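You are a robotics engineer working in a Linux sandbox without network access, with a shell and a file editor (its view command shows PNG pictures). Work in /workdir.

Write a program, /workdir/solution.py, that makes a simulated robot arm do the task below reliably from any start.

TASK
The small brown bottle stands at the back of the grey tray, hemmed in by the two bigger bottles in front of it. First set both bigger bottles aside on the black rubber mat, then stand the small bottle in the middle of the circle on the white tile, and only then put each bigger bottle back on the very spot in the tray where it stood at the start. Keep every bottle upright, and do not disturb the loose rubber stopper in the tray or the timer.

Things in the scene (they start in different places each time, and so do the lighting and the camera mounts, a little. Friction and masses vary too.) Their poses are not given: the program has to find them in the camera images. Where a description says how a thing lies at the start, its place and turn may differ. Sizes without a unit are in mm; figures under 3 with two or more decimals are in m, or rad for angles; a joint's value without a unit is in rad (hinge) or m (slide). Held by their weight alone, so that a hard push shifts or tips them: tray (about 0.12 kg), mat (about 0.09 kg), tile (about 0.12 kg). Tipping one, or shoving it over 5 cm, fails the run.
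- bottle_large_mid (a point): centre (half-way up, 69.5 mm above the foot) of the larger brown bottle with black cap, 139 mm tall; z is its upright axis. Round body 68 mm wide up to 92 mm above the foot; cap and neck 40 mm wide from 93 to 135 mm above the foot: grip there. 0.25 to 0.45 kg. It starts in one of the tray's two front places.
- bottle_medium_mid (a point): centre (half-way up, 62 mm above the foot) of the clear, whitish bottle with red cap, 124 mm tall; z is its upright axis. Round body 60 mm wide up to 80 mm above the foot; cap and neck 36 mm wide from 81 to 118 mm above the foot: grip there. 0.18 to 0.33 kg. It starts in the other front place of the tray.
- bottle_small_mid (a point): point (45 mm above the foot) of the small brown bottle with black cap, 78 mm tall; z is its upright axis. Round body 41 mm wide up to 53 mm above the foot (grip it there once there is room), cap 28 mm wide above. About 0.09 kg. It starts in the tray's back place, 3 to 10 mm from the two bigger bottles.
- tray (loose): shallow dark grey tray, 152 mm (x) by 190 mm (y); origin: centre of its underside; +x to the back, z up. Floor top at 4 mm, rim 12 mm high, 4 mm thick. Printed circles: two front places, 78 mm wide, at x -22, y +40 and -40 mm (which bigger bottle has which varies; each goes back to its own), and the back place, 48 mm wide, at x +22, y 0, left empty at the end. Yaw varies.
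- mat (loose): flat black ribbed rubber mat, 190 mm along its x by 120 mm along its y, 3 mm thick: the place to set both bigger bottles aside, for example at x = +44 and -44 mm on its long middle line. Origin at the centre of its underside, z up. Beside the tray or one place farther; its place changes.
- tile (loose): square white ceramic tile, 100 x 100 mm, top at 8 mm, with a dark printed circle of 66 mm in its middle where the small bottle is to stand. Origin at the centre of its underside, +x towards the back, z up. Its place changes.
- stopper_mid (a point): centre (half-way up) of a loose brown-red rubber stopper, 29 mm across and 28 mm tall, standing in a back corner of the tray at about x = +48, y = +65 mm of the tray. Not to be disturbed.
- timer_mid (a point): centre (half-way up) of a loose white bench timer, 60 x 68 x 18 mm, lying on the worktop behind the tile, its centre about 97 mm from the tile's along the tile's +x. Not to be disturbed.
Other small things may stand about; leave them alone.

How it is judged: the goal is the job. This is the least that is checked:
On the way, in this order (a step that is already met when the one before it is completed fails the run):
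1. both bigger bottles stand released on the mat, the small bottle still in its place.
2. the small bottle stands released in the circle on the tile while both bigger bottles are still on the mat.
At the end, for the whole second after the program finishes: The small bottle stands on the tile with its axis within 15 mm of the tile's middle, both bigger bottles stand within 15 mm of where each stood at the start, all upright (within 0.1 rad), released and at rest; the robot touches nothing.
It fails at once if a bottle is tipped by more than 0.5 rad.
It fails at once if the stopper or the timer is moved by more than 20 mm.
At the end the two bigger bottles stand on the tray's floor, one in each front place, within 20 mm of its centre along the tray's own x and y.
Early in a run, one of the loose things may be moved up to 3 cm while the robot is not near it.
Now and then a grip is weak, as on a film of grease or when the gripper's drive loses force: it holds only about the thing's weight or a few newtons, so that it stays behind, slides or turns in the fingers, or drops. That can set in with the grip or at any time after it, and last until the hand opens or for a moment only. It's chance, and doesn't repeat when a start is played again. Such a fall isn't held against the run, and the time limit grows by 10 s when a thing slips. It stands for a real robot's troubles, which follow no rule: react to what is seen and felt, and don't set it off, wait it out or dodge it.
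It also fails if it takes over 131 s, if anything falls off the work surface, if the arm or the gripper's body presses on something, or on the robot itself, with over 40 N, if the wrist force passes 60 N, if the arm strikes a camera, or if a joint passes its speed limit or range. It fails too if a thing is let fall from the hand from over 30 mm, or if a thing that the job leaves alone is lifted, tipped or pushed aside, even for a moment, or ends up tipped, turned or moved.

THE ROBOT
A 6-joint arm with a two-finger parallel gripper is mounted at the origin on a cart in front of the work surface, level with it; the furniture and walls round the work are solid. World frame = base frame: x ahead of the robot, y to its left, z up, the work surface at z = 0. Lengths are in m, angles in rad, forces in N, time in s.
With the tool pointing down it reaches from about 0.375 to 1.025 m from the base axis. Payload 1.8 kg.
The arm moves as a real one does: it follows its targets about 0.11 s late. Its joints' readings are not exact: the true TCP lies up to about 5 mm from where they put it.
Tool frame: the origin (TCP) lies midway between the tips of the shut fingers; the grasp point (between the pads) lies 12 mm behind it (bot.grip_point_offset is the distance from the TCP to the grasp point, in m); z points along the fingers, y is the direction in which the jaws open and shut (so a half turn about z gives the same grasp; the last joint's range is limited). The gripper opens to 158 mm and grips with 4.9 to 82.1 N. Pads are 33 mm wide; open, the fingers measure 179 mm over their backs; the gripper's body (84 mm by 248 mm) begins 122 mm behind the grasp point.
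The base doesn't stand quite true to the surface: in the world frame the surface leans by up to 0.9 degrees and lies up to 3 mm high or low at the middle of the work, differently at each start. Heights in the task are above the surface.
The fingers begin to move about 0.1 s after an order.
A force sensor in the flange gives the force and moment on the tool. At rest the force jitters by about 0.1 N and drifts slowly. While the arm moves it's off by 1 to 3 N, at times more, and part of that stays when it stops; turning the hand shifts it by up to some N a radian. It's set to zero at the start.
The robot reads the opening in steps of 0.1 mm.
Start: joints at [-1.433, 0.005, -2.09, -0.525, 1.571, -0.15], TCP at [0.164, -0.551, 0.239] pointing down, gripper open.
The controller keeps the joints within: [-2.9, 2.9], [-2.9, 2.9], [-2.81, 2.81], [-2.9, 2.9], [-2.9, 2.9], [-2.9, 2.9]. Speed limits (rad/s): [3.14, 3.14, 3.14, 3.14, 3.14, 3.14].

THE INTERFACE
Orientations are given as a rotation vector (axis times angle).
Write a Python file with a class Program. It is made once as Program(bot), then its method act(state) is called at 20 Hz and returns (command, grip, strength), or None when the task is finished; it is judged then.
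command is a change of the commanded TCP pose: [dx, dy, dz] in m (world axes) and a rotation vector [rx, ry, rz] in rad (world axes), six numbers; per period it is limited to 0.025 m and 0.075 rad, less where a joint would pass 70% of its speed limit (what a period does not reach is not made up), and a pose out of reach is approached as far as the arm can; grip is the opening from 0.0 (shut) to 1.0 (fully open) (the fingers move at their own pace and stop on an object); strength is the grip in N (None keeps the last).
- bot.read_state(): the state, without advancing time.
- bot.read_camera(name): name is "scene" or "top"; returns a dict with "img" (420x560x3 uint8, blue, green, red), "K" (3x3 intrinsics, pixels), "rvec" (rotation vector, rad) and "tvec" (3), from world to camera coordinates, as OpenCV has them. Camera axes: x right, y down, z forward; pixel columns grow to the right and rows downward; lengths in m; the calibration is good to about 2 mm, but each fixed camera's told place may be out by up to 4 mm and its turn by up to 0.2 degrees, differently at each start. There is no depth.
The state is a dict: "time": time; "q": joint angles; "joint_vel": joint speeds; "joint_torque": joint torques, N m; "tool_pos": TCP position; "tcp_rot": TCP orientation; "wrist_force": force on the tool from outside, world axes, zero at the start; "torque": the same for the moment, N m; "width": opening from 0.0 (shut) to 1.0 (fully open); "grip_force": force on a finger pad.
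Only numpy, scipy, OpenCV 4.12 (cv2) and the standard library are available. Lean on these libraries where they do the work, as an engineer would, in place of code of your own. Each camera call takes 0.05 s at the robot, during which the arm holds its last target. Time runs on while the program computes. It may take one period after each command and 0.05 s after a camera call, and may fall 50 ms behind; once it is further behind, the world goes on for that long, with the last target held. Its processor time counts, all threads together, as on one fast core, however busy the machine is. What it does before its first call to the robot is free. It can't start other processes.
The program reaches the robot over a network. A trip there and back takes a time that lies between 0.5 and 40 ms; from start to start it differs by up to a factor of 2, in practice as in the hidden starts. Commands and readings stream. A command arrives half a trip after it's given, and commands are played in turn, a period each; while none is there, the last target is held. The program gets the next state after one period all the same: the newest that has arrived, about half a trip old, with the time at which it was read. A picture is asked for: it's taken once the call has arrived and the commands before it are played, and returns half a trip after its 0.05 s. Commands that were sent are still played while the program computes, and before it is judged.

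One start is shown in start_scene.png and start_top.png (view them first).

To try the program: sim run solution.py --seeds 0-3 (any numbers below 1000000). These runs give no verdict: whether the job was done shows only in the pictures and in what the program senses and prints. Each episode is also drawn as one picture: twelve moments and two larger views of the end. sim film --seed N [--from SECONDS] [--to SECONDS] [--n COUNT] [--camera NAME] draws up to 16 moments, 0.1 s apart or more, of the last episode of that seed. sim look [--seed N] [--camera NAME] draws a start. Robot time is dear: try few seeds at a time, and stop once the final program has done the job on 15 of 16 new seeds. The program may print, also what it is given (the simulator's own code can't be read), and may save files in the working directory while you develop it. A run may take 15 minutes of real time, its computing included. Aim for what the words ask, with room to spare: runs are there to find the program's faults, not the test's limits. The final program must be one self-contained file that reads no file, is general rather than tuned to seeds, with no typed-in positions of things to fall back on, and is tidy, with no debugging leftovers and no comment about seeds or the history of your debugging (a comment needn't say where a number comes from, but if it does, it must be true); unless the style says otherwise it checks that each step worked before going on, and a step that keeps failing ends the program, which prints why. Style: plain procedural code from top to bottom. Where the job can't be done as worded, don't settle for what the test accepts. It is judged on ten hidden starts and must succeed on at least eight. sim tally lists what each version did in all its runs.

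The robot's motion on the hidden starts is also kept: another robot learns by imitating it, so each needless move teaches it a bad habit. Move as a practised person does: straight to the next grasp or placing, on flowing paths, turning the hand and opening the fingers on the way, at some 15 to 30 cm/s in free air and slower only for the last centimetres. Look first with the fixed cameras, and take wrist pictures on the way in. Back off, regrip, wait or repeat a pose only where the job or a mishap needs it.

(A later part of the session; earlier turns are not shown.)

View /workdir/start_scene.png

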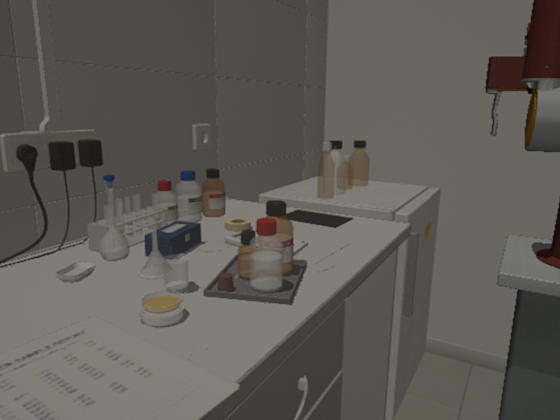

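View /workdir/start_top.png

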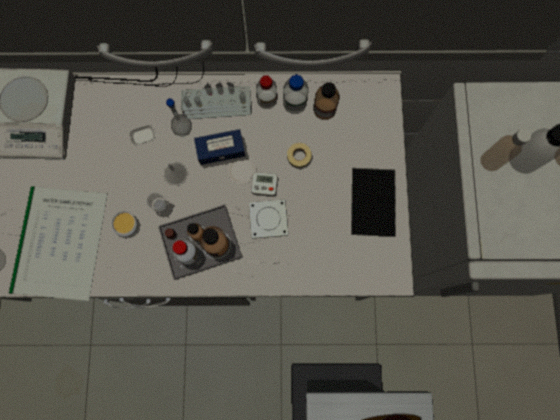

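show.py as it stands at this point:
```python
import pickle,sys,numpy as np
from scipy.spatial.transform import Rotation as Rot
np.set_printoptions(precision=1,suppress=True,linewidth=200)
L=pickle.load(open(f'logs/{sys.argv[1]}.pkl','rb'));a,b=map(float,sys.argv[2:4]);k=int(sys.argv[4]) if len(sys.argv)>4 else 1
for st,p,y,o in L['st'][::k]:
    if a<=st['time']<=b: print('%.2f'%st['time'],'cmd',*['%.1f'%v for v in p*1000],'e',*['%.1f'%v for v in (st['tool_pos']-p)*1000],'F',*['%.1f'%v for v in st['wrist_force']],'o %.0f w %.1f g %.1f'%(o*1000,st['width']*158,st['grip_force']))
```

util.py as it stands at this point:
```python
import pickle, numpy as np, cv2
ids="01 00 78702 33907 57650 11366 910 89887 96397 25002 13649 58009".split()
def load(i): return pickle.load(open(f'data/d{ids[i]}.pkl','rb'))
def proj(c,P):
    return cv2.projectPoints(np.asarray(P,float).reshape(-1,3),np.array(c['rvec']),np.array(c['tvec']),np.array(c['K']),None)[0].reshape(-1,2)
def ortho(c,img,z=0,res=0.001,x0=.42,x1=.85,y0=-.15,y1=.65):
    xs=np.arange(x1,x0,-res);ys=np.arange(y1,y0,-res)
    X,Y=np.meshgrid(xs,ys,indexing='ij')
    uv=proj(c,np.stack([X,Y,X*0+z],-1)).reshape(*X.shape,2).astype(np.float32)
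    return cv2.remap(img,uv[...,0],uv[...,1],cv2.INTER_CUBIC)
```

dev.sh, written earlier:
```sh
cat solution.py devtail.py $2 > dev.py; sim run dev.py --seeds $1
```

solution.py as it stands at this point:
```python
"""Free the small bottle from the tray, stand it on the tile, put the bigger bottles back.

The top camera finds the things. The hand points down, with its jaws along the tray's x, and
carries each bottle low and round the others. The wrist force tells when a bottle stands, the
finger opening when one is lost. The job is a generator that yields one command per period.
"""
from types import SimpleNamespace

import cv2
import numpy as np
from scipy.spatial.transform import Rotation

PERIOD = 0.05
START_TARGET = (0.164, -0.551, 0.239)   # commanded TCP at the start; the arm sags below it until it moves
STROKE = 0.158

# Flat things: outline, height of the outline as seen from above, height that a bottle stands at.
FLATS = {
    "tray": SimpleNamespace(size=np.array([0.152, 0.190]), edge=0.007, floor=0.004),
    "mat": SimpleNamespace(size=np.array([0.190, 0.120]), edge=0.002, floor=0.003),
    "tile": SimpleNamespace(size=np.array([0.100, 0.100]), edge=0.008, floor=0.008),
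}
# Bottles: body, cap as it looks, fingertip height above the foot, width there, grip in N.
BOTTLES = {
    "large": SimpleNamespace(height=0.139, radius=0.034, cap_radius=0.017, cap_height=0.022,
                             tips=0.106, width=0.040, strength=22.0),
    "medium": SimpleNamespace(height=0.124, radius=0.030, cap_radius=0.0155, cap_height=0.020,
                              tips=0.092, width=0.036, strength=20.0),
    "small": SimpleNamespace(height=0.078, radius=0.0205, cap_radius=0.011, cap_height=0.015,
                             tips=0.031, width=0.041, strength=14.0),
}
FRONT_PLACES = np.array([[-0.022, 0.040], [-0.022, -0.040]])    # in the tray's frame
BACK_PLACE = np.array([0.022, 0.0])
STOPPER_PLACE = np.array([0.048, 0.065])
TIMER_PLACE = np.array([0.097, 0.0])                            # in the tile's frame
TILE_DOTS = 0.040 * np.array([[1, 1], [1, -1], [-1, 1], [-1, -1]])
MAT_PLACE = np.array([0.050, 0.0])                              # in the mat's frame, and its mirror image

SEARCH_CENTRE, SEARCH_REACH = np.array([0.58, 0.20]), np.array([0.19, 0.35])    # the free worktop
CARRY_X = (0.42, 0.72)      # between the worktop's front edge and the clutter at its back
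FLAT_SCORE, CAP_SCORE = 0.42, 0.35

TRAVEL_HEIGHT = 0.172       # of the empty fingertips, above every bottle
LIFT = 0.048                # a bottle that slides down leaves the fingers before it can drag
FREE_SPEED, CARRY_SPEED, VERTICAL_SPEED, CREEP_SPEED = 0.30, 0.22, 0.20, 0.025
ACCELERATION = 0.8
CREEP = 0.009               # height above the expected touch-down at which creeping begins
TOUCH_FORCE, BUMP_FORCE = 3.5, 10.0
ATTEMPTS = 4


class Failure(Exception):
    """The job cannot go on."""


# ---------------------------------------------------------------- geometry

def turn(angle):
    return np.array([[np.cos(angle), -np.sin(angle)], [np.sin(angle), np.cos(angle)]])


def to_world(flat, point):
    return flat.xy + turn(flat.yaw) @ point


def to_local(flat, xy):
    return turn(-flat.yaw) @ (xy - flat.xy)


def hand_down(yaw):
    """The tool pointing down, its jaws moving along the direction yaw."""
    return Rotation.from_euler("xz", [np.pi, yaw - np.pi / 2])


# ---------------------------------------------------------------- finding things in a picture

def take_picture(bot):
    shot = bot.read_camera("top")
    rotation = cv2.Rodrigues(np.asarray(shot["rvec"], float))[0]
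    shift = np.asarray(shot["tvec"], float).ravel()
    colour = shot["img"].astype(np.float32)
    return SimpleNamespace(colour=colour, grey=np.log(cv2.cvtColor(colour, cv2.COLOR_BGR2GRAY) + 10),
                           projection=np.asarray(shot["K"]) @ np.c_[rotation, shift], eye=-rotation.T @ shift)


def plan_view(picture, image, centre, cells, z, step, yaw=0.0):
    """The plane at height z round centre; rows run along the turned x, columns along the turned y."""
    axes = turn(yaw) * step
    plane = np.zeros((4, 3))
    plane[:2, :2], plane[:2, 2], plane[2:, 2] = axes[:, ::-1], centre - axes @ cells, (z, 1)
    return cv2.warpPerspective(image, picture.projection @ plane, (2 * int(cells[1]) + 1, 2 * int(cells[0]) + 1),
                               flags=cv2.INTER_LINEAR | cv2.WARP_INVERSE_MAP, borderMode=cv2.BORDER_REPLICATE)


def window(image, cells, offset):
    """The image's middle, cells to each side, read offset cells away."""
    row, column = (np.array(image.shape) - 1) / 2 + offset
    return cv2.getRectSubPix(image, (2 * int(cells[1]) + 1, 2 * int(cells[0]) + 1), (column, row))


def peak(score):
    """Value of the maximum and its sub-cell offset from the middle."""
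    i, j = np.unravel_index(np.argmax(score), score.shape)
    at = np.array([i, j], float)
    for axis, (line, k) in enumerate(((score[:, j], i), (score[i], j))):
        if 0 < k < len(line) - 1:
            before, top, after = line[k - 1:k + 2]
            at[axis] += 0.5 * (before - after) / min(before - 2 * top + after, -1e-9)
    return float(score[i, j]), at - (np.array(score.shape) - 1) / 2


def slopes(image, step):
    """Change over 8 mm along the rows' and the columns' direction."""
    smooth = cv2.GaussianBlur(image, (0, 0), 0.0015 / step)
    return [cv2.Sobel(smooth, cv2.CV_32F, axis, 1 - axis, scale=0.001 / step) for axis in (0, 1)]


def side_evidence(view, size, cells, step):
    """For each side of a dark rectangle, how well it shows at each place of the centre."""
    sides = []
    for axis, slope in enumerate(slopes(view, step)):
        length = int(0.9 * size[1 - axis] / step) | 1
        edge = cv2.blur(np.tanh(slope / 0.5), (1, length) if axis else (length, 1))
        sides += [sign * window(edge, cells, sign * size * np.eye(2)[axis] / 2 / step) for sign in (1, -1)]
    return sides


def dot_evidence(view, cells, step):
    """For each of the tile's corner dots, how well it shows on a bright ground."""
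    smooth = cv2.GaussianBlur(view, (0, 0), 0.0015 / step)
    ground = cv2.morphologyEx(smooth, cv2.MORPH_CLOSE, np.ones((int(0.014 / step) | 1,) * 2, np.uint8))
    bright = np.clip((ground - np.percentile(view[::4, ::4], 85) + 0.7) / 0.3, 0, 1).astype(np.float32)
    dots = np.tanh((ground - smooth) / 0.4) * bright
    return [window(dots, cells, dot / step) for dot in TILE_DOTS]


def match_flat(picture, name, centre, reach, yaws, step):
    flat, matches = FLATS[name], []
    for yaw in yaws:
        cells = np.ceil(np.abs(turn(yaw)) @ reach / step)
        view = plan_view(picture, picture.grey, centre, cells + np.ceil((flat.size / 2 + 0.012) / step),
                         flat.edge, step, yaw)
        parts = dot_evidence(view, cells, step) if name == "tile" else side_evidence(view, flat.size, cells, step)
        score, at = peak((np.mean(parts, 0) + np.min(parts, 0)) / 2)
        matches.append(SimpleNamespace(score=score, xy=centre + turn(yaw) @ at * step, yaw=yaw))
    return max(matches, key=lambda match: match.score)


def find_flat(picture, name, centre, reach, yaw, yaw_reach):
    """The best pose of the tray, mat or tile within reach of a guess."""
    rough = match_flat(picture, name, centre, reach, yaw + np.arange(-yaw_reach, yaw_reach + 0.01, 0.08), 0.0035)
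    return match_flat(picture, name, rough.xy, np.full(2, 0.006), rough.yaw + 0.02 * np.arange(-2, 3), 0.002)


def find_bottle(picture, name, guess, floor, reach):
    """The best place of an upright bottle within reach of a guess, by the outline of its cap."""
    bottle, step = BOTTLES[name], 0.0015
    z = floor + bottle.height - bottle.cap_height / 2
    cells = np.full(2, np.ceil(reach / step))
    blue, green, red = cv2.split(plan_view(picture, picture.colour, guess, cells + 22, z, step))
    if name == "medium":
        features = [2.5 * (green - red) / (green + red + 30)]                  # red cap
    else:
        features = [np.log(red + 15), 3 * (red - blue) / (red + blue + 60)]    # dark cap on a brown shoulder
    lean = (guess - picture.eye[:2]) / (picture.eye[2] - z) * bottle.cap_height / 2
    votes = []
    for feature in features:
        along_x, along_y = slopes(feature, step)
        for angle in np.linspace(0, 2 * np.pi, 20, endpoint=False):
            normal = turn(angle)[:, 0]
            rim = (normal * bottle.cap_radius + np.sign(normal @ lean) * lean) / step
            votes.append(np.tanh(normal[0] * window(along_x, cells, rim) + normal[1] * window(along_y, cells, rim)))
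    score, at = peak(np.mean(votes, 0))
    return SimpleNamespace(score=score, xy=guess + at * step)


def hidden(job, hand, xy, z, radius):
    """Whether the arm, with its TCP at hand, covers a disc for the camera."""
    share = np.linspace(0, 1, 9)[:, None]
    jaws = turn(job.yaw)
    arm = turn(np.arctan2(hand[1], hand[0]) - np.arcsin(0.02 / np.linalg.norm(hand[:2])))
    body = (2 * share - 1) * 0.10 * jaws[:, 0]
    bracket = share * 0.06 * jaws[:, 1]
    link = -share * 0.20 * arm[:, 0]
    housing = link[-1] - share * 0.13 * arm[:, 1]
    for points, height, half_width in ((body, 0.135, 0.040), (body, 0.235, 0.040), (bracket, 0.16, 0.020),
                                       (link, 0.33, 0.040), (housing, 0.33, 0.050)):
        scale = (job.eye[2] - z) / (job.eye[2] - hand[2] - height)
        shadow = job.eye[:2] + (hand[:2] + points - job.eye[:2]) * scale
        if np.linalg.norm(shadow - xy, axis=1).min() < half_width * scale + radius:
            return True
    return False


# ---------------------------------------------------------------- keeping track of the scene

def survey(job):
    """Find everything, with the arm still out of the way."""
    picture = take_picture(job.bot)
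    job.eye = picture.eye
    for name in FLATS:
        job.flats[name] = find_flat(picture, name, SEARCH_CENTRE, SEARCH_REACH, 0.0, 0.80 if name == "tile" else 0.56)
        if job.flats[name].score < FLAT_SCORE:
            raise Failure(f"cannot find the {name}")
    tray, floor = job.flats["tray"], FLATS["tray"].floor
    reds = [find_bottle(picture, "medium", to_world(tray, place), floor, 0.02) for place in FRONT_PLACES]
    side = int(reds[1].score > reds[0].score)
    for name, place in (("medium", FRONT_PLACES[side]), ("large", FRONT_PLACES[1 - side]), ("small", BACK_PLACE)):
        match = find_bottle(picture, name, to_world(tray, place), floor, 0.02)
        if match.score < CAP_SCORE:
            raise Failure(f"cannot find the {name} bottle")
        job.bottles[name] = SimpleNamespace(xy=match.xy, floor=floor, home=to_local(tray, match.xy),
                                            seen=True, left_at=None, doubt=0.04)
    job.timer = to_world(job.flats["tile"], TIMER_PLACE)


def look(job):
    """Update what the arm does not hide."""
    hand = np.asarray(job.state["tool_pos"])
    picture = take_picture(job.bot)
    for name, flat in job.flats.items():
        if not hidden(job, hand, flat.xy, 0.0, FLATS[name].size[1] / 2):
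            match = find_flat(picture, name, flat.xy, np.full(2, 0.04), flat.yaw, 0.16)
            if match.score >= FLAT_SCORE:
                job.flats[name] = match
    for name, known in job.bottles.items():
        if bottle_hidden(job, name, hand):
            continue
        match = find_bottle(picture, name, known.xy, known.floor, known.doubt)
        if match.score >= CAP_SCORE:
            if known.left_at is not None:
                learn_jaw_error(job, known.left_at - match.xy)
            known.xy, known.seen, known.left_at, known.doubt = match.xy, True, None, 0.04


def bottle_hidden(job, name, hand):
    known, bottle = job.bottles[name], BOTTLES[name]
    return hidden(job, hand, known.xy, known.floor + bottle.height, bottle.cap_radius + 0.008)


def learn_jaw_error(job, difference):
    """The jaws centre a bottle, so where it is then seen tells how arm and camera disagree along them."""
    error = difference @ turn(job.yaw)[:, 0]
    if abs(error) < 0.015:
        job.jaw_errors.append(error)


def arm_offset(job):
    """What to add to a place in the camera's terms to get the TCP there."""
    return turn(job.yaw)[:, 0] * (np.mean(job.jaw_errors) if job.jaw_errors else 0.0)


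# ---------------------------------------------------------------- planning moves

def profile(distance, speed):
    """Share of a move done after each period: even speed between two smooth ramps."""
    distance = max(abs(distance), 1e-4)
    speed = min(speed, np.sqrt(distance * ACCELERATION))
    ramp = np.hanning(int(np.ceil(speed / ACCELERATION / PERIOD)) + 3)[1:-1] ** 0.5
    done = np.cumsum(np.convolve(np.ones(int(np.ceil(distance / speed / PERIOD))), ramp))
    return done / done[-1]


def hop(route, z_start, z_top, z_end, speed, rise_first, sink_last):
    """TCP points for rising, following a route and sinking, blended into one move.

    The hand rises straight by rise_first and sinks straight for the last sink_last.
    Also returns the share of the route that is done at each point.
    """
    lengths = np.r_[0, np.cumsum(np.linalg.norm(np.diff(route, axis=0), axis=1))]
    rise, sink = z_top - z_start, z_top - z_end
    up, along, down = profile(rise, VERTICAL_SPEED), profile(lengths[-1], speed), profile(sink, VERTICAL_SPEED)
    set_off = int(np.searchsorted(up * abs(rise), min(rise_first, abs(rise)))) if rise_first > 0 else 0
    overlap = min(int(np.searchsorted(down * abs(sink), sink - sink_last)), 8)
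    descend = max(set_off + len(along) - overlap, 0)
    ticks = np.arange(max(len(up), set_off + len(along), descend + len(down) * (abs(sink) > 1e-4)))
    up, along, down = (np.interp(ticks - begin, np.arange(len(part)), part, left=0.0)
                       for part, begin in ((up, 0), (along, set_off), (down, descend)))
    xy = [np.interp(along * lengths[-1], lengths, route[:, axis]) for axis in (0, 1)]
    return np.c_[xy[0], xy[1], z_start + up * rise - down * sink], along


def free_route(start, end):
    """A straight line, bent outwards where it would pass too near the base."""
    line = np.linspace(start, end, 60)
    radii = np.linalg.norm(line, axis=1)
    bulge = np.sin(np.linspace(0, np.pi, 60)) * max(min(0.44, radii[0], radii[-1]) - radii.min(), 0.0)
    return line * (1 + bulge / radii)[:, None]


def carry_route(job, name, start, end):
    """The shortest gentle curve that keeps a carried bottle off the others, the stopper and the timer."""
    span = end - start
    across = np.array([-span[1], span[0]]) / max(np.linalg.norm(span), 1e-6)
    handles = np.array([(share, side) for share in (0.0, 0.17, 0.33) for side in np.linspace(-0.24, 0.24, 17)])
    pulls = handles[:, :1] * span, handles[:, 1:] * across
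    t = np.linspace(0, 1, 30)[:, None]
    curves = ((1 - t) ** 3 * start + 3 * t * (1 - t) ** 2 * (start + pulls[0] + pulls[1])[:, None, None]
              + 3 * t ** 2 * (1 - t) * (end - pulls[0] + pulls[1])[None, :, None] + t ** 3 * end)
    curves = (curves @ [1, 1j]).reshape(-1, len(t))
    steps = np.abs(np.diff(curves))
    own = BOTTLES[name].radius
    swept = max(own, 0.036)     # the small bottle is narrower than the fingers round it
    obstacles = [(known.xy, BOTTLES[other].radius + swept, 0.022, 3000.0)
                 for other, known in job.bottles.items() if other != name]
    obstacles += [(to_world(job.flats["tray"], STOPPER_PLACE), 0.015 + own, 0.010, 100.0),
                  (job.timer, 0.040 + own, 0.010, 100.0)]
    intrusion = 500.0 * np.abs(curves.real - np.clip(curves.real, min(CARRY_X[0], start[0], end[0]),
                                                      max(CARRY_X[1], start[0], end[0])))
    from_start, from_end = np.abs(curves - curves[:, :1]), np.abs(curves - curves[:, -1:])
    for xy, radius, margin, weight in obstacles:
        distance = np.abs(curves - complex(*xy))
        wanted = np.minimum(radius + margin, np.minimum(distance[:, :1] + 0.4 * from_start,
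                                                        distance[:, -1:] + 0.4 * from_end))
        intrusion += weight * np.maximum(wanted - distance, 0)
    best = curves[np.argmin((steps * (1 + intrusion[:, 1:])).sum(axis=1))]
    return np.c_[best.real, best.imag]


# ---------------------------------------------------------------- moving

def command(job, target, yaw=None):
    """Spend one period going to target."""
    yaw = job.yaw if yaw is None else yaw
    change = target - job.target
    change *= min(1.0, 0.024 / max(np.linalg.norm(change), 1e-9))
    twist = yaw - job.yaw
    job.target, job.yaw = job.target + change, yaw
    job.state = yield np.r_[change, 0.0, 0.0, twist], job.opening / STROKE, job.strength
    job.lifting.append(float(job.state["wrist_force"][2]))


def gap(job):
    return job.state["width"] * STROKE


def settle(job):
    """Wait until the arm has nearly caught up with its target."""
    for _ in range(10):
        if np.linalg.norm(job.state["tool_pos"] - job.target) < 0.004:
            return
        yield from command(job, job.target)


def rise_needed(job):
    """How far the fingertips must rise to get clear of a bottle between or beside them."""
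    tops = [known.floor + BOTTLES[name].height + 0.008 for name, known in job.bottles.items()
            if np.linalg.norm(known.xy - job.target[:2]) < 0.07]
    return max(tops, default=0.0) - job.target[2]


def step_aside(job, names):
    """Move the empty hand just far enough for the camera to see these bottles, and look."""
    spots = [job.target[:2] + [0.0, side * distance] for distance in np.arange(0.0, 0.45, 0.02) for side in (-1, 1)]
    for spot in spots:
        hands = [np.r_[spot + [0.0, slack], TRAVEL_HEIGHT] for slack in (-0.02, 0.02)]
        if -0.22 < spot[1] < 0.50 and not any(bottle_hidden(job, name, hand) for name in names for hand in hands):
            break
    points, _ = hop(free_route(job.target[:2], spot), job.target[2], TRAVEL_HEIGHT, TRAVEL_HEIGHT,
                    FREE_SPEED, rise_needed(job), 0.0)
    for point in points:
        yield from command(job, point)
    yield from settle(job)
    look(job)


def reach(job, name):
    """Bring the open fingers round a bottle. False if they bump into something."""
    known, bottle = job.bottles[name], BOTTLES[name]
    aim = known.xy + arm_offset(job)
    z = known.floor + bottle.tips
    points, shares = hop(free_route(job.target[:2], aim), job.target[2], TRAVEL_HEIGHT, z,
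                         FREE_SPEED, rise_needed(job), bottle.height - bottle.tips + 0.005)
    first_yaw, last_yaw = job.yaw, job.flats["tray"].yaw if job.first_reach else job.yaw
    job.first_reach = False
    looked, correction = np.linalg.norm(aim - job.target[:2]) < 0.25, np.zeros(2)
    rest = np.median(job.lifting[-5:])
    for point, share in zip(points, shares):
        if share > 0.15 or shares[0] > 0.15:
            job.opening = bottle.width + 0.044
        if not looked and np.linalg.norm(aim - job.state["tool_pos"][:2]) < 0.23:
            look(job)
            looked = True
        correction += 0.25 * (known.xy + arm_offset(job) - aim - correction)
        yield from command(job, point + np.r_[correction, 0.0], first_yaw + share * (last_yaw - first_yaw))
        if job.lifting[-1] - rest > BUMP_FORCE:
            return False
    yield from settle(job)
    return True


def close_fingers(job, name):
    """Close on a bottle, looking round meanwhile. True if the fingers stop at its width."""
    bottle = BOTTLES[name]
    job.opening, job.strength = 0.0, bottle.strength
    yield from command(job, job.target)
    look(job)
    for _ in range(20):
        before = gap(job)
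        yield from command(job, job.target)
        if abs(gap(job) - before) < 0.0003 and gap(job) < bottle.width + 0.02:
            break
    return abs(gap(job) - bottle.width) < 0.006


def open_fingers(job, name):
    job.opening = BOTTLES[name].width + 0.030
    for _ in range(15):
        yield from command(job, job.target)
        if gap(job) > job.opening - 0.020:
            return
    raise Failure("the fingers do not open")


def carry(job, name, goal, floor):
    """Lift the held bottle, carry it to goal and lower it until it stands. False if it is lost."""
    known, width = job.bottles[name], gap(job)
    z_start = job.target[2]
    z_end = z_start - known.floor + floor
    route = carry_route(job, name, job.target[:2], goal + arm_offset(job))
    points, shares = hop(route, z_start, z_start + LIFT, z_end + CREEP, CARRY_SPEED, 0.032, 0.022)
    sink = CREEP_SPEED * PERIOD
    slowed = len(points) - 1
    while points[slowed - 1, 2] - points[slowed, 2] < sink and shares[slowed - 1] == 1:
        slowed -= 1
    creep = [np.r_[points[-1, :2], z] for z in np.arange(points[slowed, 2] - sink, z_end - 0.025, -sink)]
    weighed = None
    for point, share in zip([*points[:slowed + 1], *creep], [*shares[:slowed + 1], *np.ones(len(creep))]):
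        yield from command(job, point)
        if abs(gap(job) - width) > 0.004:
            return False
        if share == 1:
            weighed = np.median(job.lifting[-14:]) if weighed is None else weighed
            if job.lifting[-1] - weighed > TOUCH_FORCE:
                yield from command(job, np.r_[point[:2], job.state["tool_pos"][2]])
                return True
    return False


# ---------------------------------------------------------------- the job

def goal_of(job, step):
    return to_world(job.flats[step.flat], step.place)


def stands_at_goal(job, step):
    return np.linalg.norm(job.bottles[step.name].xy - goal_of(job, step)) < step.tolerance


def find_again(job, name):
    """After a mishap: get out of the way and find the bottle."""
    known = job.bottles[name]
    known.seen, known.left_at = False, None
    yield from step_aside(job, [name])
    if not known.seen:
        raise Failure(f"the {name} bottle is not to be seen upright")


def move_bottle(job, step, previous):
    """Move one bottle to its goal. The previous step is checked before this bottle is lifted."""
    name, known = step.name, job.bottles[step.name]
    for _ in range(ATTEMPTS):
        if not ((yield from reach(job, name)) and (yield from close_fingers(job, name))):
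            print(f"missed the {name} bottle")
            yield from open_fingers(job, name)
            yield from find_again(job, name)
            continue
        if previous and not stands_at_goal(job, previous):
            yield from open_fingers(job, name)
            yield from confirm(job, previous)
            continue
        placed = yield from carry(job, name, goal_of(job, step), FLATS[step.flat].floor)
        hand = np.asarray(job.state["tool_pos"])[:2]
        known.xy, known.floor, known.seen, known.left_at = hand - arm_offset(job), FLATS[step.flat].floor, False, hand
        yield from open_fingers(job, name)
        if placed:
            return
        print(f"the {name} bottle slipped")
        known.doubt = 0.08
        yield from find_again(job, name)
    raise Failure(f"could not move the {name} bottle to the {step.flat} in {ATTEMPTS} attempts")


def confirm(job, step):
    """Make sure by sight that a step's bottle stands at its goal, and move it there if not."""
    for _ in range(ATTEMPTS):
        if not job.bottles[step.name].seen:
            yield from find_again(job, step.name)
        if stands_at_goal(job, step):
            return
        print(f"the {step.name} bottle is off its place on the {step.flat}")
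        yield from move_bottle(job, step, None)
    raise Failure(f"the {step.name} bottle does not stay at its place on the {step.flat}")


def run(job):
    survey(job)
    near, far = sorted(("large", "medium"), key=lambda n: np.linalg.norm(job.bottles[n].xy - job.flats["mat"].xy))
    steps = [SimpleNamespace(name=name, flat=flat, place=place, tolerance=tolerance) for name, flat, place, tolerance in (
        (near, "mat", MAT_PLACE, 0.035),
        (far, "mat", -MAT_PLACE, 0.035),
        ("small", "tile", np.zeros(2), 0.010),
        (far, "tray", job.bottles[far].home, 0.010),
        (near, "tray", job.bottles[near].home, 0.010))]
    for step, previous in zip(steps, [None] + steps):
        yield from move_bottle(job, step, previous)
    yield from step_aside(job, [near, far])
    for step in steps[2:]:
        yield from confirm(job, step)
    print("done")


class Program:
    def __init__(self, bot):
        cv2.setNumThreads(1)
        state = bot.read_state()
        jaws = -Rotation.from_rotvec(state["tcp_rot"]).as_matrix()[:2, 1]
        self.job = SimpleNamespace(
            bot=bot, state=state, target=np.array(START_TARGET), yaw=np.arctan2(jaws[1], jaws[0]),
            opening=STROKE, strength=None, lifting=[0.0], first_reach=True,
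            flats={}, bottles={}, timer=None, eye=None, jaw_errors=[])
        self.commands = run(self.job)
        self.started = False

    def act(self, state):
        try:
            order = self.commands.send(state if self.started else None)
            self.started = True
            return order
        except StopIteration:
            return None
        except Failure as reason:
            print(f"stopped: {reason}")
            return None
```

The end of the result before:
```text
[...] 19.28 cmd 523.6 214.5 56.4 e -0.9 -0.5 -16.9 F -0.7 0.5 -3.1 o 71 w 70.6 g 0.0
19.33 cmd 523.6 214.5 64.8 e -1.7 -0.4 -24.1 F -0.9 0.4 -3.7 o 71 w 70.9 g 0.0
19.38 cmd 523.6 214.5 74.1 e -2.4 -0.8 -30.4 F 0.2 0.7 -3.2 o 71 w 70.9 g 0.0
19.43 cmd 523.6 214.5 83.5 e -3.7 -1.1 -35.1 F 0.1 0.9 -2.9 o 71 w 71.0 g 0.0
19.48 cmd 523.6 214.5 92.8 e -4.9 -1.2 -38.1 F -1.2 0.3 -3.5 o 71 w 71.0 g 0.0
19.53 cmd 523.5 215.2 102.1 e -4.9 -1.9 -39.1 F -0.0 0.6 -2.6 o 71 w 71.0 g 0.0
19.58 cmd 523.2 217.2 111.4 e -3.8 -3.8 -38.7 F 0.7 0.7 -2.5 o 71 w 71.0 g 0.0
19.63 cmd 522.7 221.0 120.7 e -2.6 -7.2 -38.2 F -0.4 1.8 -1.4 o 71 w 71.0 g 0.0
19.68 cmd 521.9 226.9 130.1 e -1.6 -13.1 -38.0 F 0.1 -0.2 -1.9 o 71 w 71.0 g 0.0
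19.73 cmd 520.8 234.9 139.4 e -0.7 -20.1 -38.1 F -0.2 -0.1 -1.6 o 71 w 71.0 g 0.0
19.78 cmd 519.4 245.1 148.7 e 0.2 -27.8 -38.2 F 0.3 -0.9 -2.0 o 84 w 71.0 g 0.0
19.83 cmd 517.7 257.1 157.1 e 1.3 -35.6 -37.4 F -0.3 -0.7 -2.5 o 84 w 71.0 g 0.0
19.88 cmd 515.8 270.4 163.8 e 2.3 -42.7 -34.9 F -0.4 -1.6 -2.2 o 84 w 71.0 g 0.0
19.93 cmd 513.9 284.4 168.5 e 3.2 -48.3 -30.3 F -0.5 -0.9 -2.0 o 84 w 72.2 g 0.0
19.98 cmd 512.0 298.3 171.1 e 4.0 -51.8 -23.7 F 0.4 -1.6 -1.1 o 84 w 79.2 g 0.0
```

```bash
cd /workdir; python3 - <<'E'
s=open('solution.py').read()
s=s.replace('job.state["tool_pos"][2]])\n                return True','job.state["tool_pos"][2] + 0.0015])\n                return True').replace("0.20, 0.025\n","0.20, 0.02\n")
open('solution.py','w').write(s)
E
sh dev.sh 1-6
```

```text
seed 1: ran (36.11 s, 0.12 s of it while the program computed)
  peaks (forces smoothed over 0.04 s; joint_speed as a share of its limit): {'wrist_N': 19.37, 'joint_speed': 0.23}
  printed:
    4.14 look mat[23 -9]
    9.58 look medium[-2 -1]
    17.92 look large[ 0 -1]
    22.72 look small[ 5 -1]
    28.11 look large[2 3]
    34.69 look medium[3 2]
    34.69 done
    34.69 log 67975 jaw [ 2.2  2.4 -2.8 -1.4 -3.5] final {'medium': [5.0, 2.7], 'large': [2.3, 3.1], 'small': [6.2, -1.9]}
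seed 2: ran (31.2 s, 0.1 s of it while the program computed)
  peaks (forces smoothed over 0.04 s; joint_speed as a share of its limit): {'wrist_N': 13.08, 'joint_speed': 0.24}
  printed:
    2.77 look mat[15 10]
    8.92 look medium[4 2]
    14.26 look large[-2  1]
    18.80 look small[ 4 -1]
    29.79 look medium[ 1 -2] large[ 0 -2]
    29.79 done
    29.79 log 78702 jaw [-3.9 -2.3 -7.5 -5.4 -4.5] final {'medium': [1.8, -1.6], 'large': [1.2, -2.1], 'small': [6.1, -1.9]}
seed 3: ran (42.28 s, 0.15 s of it while the program computed)
  peaks (forces smoothed over 0.04 s; joint_speed as a share of its limit): {'wrist_N': 16.43, 'joint_speed': 0.26}
  printed:
    3.17 look mat[21 -8]
    10.24 look medium[ 0 -4]
    17.57 look large[-1 -2]
    20.19 the small bottle slipped
    21.29 look small[4 0]
    27.92 look small[ 4 -3]
    33.91 look large[0 1]
    40.88 look medium[1 2]
    40.88 done
    40.88 log 33907 jaw [-0.7 -0.5 -5.4 -2.2 -3.2] final {'medium': [3.4, 4.0], 'large': [1.6, 3.3], 'small': [5.5, -2.5]}
seed 4: ran (32.87 s, 0.13 s of it while the program computed)
  peaks (forces smoothed over 0.04 s; joint_speed as a share of its limit): {'wrist_N': 15.37, 'joint_speed': 0.25}
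  printed:
    2.61 look mat[18 -9]
    9.54 look medium[1 2]
    15.53 look large[0 0]
    19.98 look small[-1 -2]
    31.46 look medium[ 0 -1] large[-1 -1]
    31.46 done
    31.46 log 57650 jaw [-0.6 -0.5  0.9 -0.1  0.6] final {'medium': [2.9, -0.9], 'large': [0.6, -1.2], 'small': [0.1, -3.1]}
seed 5: ran (33.37 s, 0.11 s of it while the program computed)
  peaks (forces smoothed over 0.04 s; joint_speed as a share of its limit): {'wrist_N': 14.54, 'joint_speed': 0.27}
  printed:
    8.78 look mat[-26  12] medium[0 1]
    14.64 look large[ 1 -1]
    21.32 look small[4 3]
    31.98 look medium[0 0] large[-2  0]
    31.98 done
    31.98 log 11366 jaw [-0.3 -1.1 -4.6 -1.6  0.4] final {'medium': [1.8, -1.1], 'large': [-1.7, -0.5], 'small': [6.7, 4.3]}
seed 6: ran (30.7 s, 0.09 s of it while the program computed)
  peaks (forces smoothed over 0.04 s; joint_speed as a share of its limit): {'wrist_N': 21.41, 'joint_speed': 0.27}
  printed:
    3.47 look mat[24 -3]
    8.36 look large[0 1]
    13.80 look medium[0 2]
    20.04 look small[7 3]
    29.29 look medium[-2 -4] large[ 1 -1]
    29.29 done
    29.29 log 910 jaw [ 0.5  1.  -6.3 -0.3 -2.7] final {'medium': [-1.8, -4.6], 'large': [2.4, -1.2], 'small': [8.7, 3.8]}
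seed 1 drawn, picture: /workdir/pics/film_20_1.png
seed 2 drawn, picture: /workdir/pics/film_20_2.png
seed 3 drawn, picture: /workdir/pics/film_20_3.png
seed 4 drawn, picture: /workdir/pics/film_20_4.png
seed 5 drawn, picture: /workdir/pics/film_20_5.png
seed 6 drawn, picture: /workdir/pics/film_20_6.png
6 run
```

```bash
cd /workdir; python3 show.py 33907 18.6 21.4; sim film --seed 3 --from 19.2 --to 21.4 --n 12; cat > z.py <<'E'
from util import *
import solution as S
T=[]
for k in (67975,78702,33907,57650,11366,910):
    L=pickle.load(open(f'logs/{k}.pkl','rb'));c=L['pics'][-1][2];b=L['looks'][-1][3]
    u=np.round(proj(c,[*b['tile'],.03])[0]).astype(int);W=28;K=10
    im=cv2.convertScaleAbs(cv2.resize(c['img'][u[1]-W:u[1]+W,u[0]-W:u[0]+W],None,fx=K,fy=K,interpolation=cv2.INTER_CUBIC),alpha=1.4)
    a=np.linspace(0,6.283,40)
    for p,z,q,col in((b['small'],.086,.013,(255,255,0)),(b['small'],.008,.0205,(255,255,0)),(b['small'],.06,.0205,(255,0,0)),(b['tile'],.008,.033,(0,255,0))):
        cv2.polylines(im,[np.round(((proj(c,np.c_[p[0]+q*np.cos(a),p[1]+q*np.sin(a),a*0+z])-u+W+.5)*K-.5)*16).astype(np.int32)],True,col,1,cv2.LINE_AA,4)
    T.append(im)
cv2.imwrite('pics/t.png',np.vstack([np.hstack(T[:3]),np.hstack(T[3:])]))
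L=pickle.load(open('logs/11366.pkl','rb'))
for st,y,a,b in L['looks'][:4]: print(st['time'],st['tool_pos'],a['mat'],b['mat'],st['tcp_rot'])
E
python3 z.py; sim film --seed 5 --from 2 --to 6.5 --n 16 --camera top
```

View /workdir/pics/t.png

```text
18.61 cmd 558.1 399.6 79.0 e 2.1 -2.0 39.0 F 1.4 0.2 0.1 o 85 w 85.0 g 0.0
18.66 cmd 558.1 399.6 69.3 e 2.7 -1.6 39.5 F -0.1 0.5 0.4 o 85 w 85.0 g 0.0
18.71 cmd 558.1 399.6 59.5 e 2.4 -1.7 38.9 F 0.3 -0.5 -1.8 o 85 w 85.0 g 0.0
18.76 cmd 558.1 399.6 50.6 e 2.1 -1.9 37.5 F -0.5 -0.8 -1.4 o 85 w 85.0 g 0.0
18.81 cmd 558.1 399.6 43.6 e 2.2 -1.8 34.8 F 0.0 -0.8 -1.2 o 85 w 85.0 g 0.0
18.86 cmd 558.1 399.6 38.7 e 2.4 -1.7 30.0 F -0.1 -0.2 -0.8 o 85 w 85.0 g 0.0
18.91 cmd 558.1 399.6 36.0 e 2.3 -1.8 23.2 F 1.2 -0.6 -0.5 o 85 w 85.0 g 0.0
18.96 cmd 558.1 399.6 35.0 e 1.8 -2.2 15.2 F 0.3 -0.5 -1.1 o 85 w 85.0 g 0.0
19.01 cmd 558.1 399.6 35.0 e 1.2 -2.5 8.0 F -0.2 -1.1 -2.2 o 85 w 85.0 g 0.0
19.06 cmd 558.1 399.6 35.0 e 1.0 -2.6 3.2 F 0.2 -1.3 -2.1 o 85 w 85.0 g 0.0
19.11 cmd 558.1 399.6 35.0 e 1.1 -2.5 0.8 F -0.2 -0.8 -1.8 o 0 w 85.0 g 0.0
19.16 cmd 558.1 399.6 35.0 e 1.5 -2.0 0.3 F 0.1 -1.5 -2.1 o 0 w 85.0 g 0.0
19.29 cmd 558.1 399.6 35.0 e 1.8 -0.3 1.3 F 0.2 -1.1 0.0 o 0 w 78.5 g 0.0
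19.34 cmd 558.1 399.6 35.0 e 1.2 -0.3 0.8 F 0.2 -1.1 -0.1 o 0 w 66.4 g 0.0
19.39 cmd 558.1 399.6 35.0 e 0.6 -0.3 0.5 F -0.1 -1.6 -0.9 o 0 w 52.4 g 0.0
19.44 cmd 558.1 399.6 35.0 e 0.3 -0.2 0.4 F 0.4 -1.1 -0.5 o 0 w 40.6 g 14.0
19.49 cmd 558.1 399.6 36.0 e 0.1 0.1 -0.6 F -0.5 -1.0 -0.8 o 0 w 40.6 g 14.0
19.54 cmd 558.1 399.6 38.6 e 0.2 -0.0 -3.2 F 0.3 -1.1 -1.5 o 0 w 40.6 g 14.0
19.59 cmd 558.1 399.6 43.4 e 0.3 -0.0 -8.0 F 0.5 -1.3 -1.3 o 0 w 40.6 g 14.0
19.64 cmd 558.1 399.6 50.4 e 0.3 -0.1 -15.0 F 0.3 -1.5 -0.6 o 0 w 40.8 g 10.4
19.69 cmd 558.1 399.6 59.0 e 0.2 -0.1 -23.6 F 1.1 -0.8 -1.5 o 0 w 40.9 g 3.5
19.74 cmd 558.2 398.8 67.6 e -1.0 -0.1 -31.5 F 1.0 -0.4 -2.7 o 0 w 40.9 g 3.0
19.79 cmd 558.4 396.5 74.6 e -3.0 1.2 -34.9 F 0.3 -1.9 -3.8 o 0 w 40.9 g 2.9
19.84 cmd 558.8 392.3 79.4 e -4.3 5.2 -32.8 F 0.9 -1.6 -2.2 o 0 w 40.8 g 2.9
19.89 cmd 558.8 392.3 79.4 e -4.5 5.3 -24.0 F 0.2 -1.2 -1.1 o 71 w 30.1 g 0.0
19.94 cmd 558.8 392.3 79.4 e -4.1 5.7 -15.1 F -0.7 -0.5 0.4 o 71 w 28.0 g 2.8
19.99 cmd 558.8 392.3 79.4 e -4.2 5.4 -7.5 F -1.1 -0.2 0.4 o 71 w 27.9 g 2.9
20.04 cmd 558.8 392.3 79.4 e -3.0 4.6 -2.3 F -0.6 -1.3 0.9 o 71 w 28.4 g 0.0
20.09 cmd 558.8 392.3 79.4 e -2.2 3.5 -0.6 F 0.6 -1.4 0.4 o 71 w 37.5 g 0.0
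20.14 cmd 558.8 392.3 79.4 e -3.0 2.3 -1.5 F -0.2 -1.1 -1.3 o 71 w 50.4 g 0.0
20.19 cmd 558.8 392.3 80.3 e -3.9 1.6 -3.5 F -0.6 -1.2 -1.3 o 71 w 63.0 g 0.0
20.24 cmd 558.8 392.3 82.9 e -3.5 1.1 -5.9 F -0.9 -1.4 -1.7 o 71 w 68.2 g 0.0
20.29 cmd 558.8 392.3 87.5 e -2.4 0.9 -9.8 F -0.3 -0.7 -1.0 o 71 w 70.1 g 0.0
20.34 cmd 558.8 391.6 94.2 e -1.9 1.3 -16.2 F -0.5 -0.2 -0.9 o 71 w 70.6 g 0.0
20.39 cmd 558.8 389.6 102.5 e -2.4 2.4 -24.0 F -0.3 -1.4 -2.5 o 71 w 70.9 g 0.0
20.44 cmd 558.8 385.8 111.8 e -2.9 5.5 -30.8 F 0.1 -0.9 -3.5 o 71 w 70.9 g 0.0
20.49 cmd 558.8 380.0 121.1 e -2.8 11.0 -34.9 F -0.1 -1.1 -2.1 o 71 w 71.0 g 0.0
20.54 cmd 558.8 371.8 130.3 e -2.1 18.3 -36.4 F 0.9 -0.6 -1.9 o 71 w 71.0 g 0.0
20.59 cmd 558.8 361.6 139.6 e -1.2 26.5 -36.1 F 0.6 0.4 -1.4 o 71 w 71.0 g 0.0
20.64 cmd 558.8 349.6 148.8 e -0.4 34.8 -35.2 F -0.4 0.6 -1.3 o 71 w 71.0 g 0.0
20.69 cmd 558.8 336.3 157.2 e 0.8 42.6 -33.1 F -1.6 -0.0 -2.4 o 71 w 71.0 g 0.0
20.74 cmd 558.8 322.3 163.9 e 2.8 49.0 -28.4 F -0.5 0.0 -0.7 o 71 w 71.0 g 0.0
20.79 cmd 558.8 308.3 168.5 e 3.9 52.8 -22.4 F 0.9 -0.4 -1.1 o 71 w 71.0 g 0.0
20.84 cmd 558.8 295.0 171.1 e 4.1 54.0 -15.8 F 0.4 -1.0 0.7 o 71 w 71.0 g 0.0
20.89 cmd 558.8 283.0 172.0 e 4.2 52.5 -8.8 F 0.2 -0.6 1.1 o 71 w 71.0 g 0.0
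20.94 cmd 558.8 272.8 172.0 e 4.6 48.9 -2.1 F 0.9 -0.3 1.2 o 71 w 71.0 g 0.0
20.99 cmd 558.8 264.6 172.0 e 5.0 43.3 2.7 F -0.3 -0.6 1.0 o 71 w 71.0 g 0.0
21.04 cmd 558.8 258.8 172.0 e 5.1 36.1 5.2 F -0.8 -0.6 -0.0 o 71 w 71.0 g 0.0
21.09 cmd 558.8 255.0 172.0 e 4.7 28.0 5.9 F -0.3 -2.4 -0.7 o 71 w 71.0 g 0.0
21.14 cmd 558.8 253.0 172.0 e 3.9 19.9 5.4 F 0.8 -1.8 0.0 o 71 w 71.0 g 0.0
21.19 cmd 558.8 252.3 172.0 e 3.0 12.5 4.4 F 0.8 -1.4 -0.5 o 71 w 71.0 g 0.0
21.24 cmd 558.8 252.3 172.0 e 1.9 6.6 3.0 F -0.4 -1.8 -0.7 o 71 w 71.0 g 0.0
21.29 cmd 558.8 253.0 172.0 e 0.8 2.1 1.6 F 0.1 -2.1 -0.2 o 71 w 71.0 g 0.0
picture: /workdir/pics/part_0_3.png
2.125 [ 0.41830071 -0.15413116  0.17155799] [0.55626951 0.25952213] [0.55625754 0.25946979] [-2.24282103e+00  2.19971350e+00  1.83889796e-05]
3.5083 [0.52747248 0.03492458 0.09695565] [0.55625754 0.25946979] [0.55627373 0.25946576] [ 2.10521145e+00 -2.33167818e+00 -7.07366218e-04]
7.3917 [0.57761244 0.16986326 0.17249167] [0.55627373 0.25946576] [0.55627373 0.25946576] [ 2.11188887 -2.32258671 -0.00293013]
8.775 [ 0.51760091 -0.04050945  0.11222241] [0.55627373 0.25946576] [0.53016325 0.27121951] [-2.10917067  2.32656946 -0.00369075]
picture: /workdir/pics/part_1_5.png
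```

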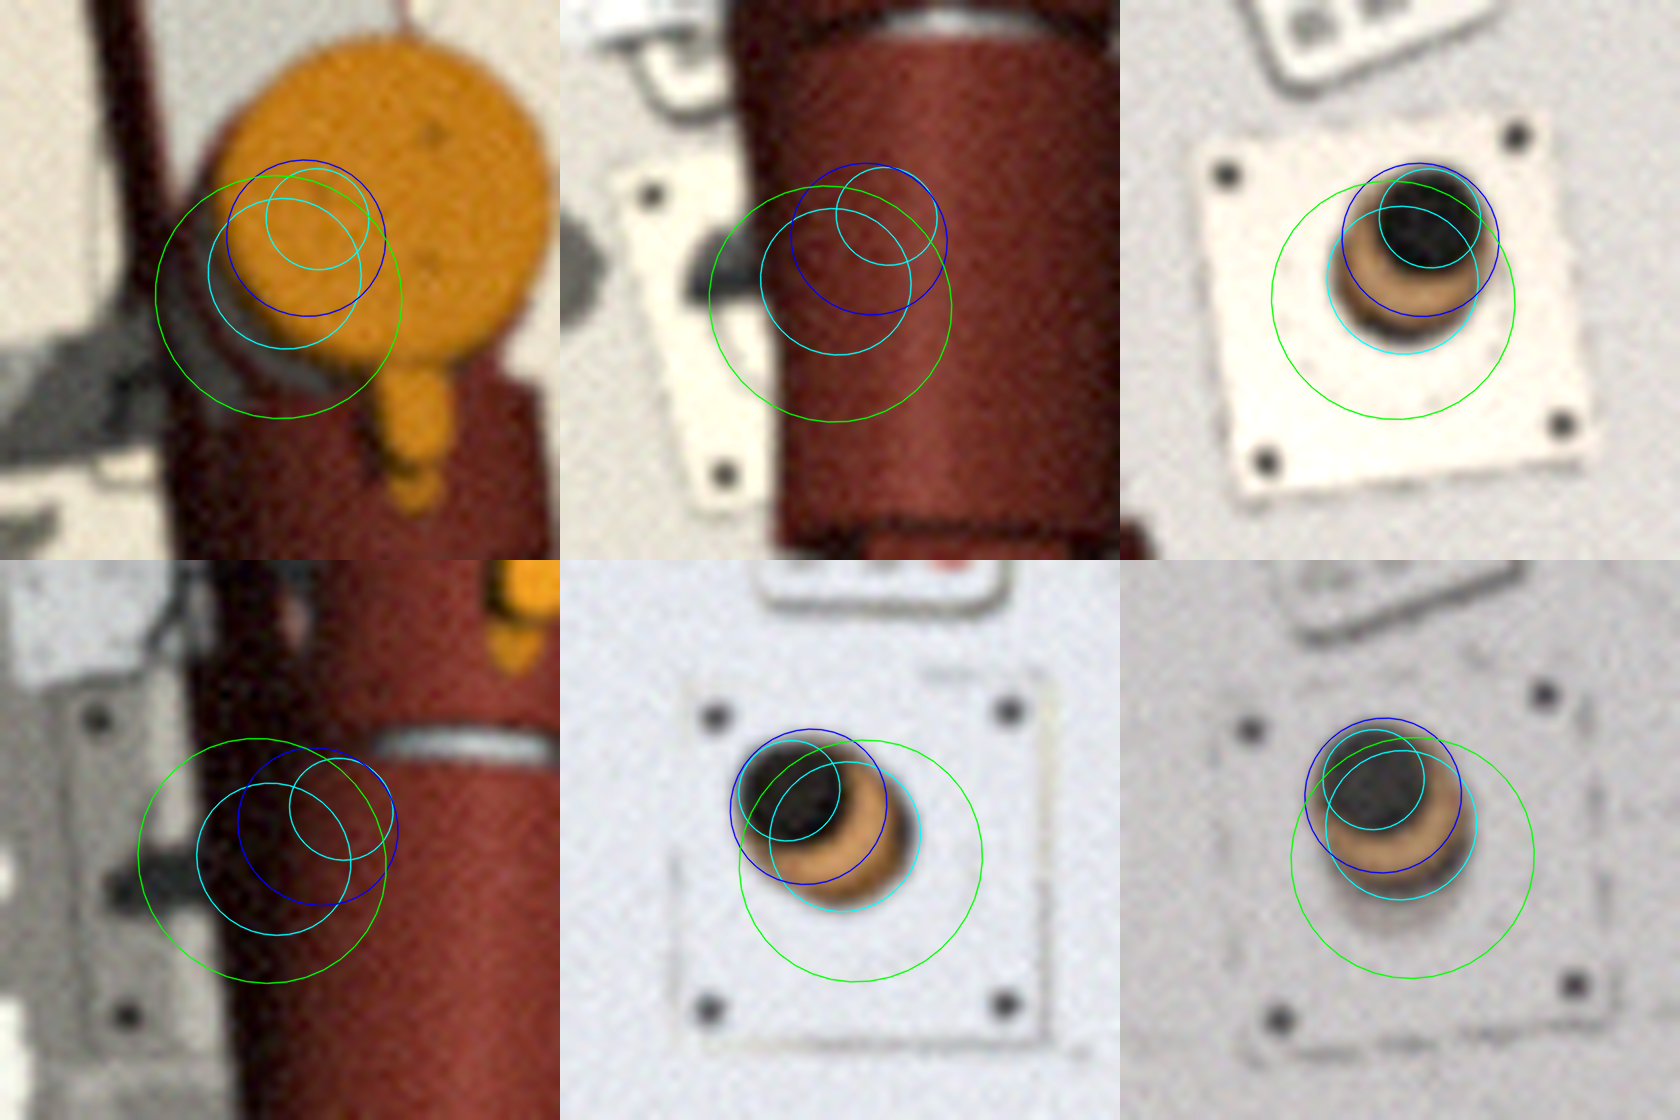

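View /workdir/pics/part_0_3.png

View /workdir/pics/part_1_5.png

```bash
cd /workdir; cat > touch.py <<'E'
import pickle,sys,numpy as np
for k in sys.argv[1:]:
    L=pickle.load(open(f'logs/{k}.pkl','rb'))['st'];out=[]
    for i in range(1,len(L)-8):
        if L[i][3]==0 and L[i-1][3]>0: z0=L[i][1][2];i0=i
        if L[i][3]>0 and L[i-1][3]==0:
            F=np.array([l[0]['wrist_force'] for l in L[i-3:i+6]]);G=np.array([l[0]['wrist_force'] for l in L[i0:i0+12]])
            out.append('dz %.1f Fz %.0f Fx %.0f ex %.1f pickF %.0f'%((L[i-2][0]['tool_pos'][2]-z0)*1000,F[:,2].max(),np.abs(F[:,0]).max(),max(l[0]['tool_pos'][0]-l[1][0] for l in L[i-2:i+4])*1000,np.abs(G).max()))
    print(k,' | '.join(out))
E
python3 touch.py 71807 67975 78702 33907 57650 11366 910
cat > mu.py <<'E'
def run(job):
    survey(job)
    for name,pl in (("large",MAT_PLACE),):
        BOTTLES[name].strength=8.
        yield from reach(job,name); yield from close_fingers(job,name)
        yield from carry(job,name,to_world(job.flats['mat'],pl),.003)
        out=[]
        for i in range(22):
            yield from command(job,job.target-[0,0,.0004]); out.append(job.lifting[-1])
        print(np.round(out,1), job.state['grip_force'])
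E
sh dev.sh 7-8 mu.py
```

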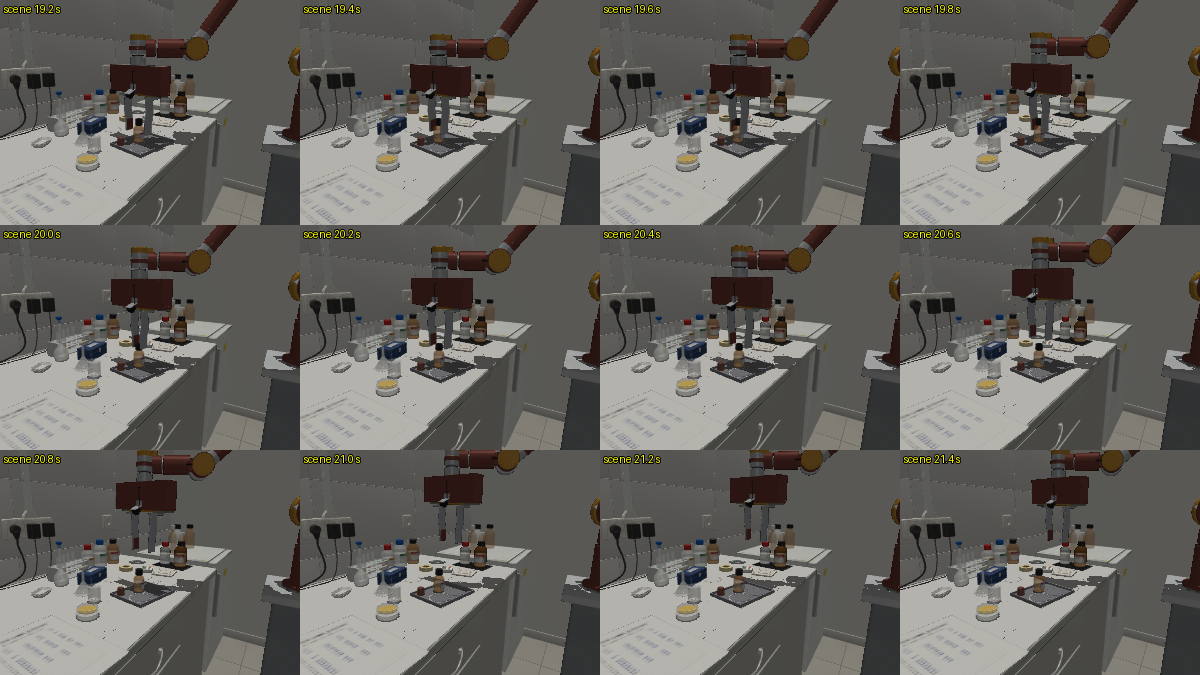

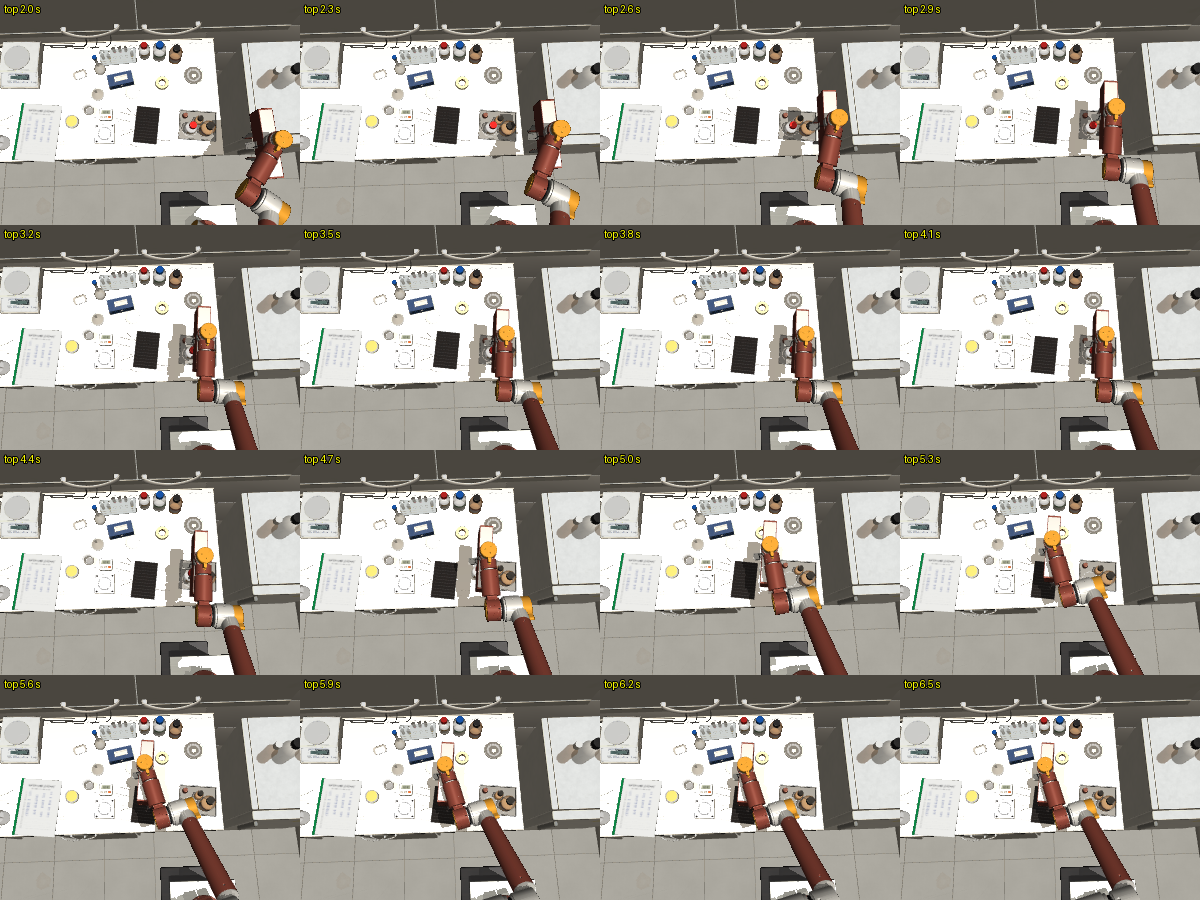

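```text
71807 dz 1.1 Fz 20 Fx 12 ex 2.0 pickF 6 | dz 4.3 Fz 16 Fx 10 ex 1.8 pickF 6 | dz 7.1 Fz 15 Fx 3 ex 3.4 pickF 5 | dz -0.9 Fz 9 Fx 5 ex 2.7 pickF 6 | dz -0.9 Fz 11 Fx 4 ex 2.9 pickF 5
67975 dz -3.8 Fz 14 Fx 9 ex 1.9 pickF 6 | dz -1.6 Fz 19 Fx 12 ex 2.3 pickF 5 | dz 5.5 Fz 10 Fx 4 ex 2.3 pickF 3 | dz 3.5 Fz 2 Fx 3 ex 1.6 pickF 5 | dz 3.6 Fz 10 Fx 3 ex 2.5 pickF 5
78702 dz 0.4 Fz 5 Fx 4 ex 0.6 pickF 5 | dz 2.6 Fz 7 Fx 5 ex 1.2 pickF 5 | dz 2.7 Fz 14 Fx 4 ex 3.2 pickF 4 | dz -0.6 Fz 4 Fx 3 ex 1.8 pickF 6 | dz 0.4 Fz 4 Fx 3 ex 1.6 pickF 4
33907 dz 0.4 Fz 6 Fx 5 ex 1.3 pickF 5 | dz -1.6 Fz 15 Fx 10 ex 1.4 pickF 5 | dz 4.7 Fz 1 Fx 1 ex -3.0 pickF 3 | dz 4.9 Fz 9 Fx 3 ex 2.3 pickF 4 | dz 2.7 Fz 7 Fx 2 ex 1.6 pickF 4 | dz 1.0 Fz 9 Fx 3 ex 2.5 pickF 4
57650 dz -2.7 Fz 12 Fx 8 ex 1.2 pickF 6 | dz -0.5 Fz 12 Fx 7 ex 0.9 pickF 4 | dz 6.6 Fz 11 Fx 2 ex 2.4 pickF 4 | dz 2.6 Fz 8 Fx 3 ex 2.1 pickF 5 | dz 2.3 Fz 13 Fx 4 ex 3.6 pickF 5
11366 dz 2.5 Fz 8 Fx 3 ex 1.4 pickF 4 | dz 5.2 Fz 13 Fx 6 ex 1.2 pickF 5 | dz 10.5 Fz 12 Fx 2 ex 2.8 pickF 4 | dz -1.9 Fz 8 Fx 4 ex 1.7 pickF 4 | dz -1.3 Fz 14 Fx 3 ex 3.2 pickF 4
910 dz -0.5 Fz 11 Fx 8 ex 1.0 pickF 5 | dz 0.6 Fz 22 Fx 11 ex 1.8 pickF 4 | dz 6.6 Fz 8 Fx 1 ex 1.8 pickF 4 | dz 1.5 Fz 8 Fx 4 ex 2.0 pickF 4 | dz 2.6 Fz 7 Fx 3 ex 1.9 pickF 5
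seed 7: ran (9.42 s, 0.14 s of it while the program computed)
  peaks (forces smoothed over 0.04 s; joint_speed as a share of its limit): {'wrist_N': 17.37, 'joint_speed': 0.22}
  printed:
    3.85 look mat[-13  -8]
    8.08 [ 2.8  3.3  2.5  2.   2.8  2.4  2.4  2.6  3.1  3.   3.7  4.4  5.7  9.2
     11.7 13.2 15.2 16.6 16.3 16.  16.3 16.4] 8.062699064612389
    8.08 log 89887 jaw [] final {'medium': [0.2, -0.2], 'large': [0.0, -0.0], 'small': [53.9, -174.2]}
seed 8: ran (8.96 s, 0.11 s of it while the program computed)
  peaks (forces smoothed over 0.04 s; joint_speed as a share of its limit): {'wrist_N': 18.12, 'joint_speed': 0.23}
  printed:
    7.62 [13.5  9.1  4.9  5.2  4.8  4.7  4.7  4.9  5.3  4.8  4.7  5.   7.5 10.1
     12.4 13.7 14.8 15.4 15.4 16.1 16.9 17.5] 8.25463822272468
    7.62 log 96397 jaw [] final {'medium': [-0.1, 0.3], 'large': [-0.1, 0.1], 'small': [56.0, -236.3]}
seed 7 drawn, picture: /workdir/pics/film_22_7.png
seed 8 drawn, picture: /workdir/pics/film_22_8.png
2 run
```

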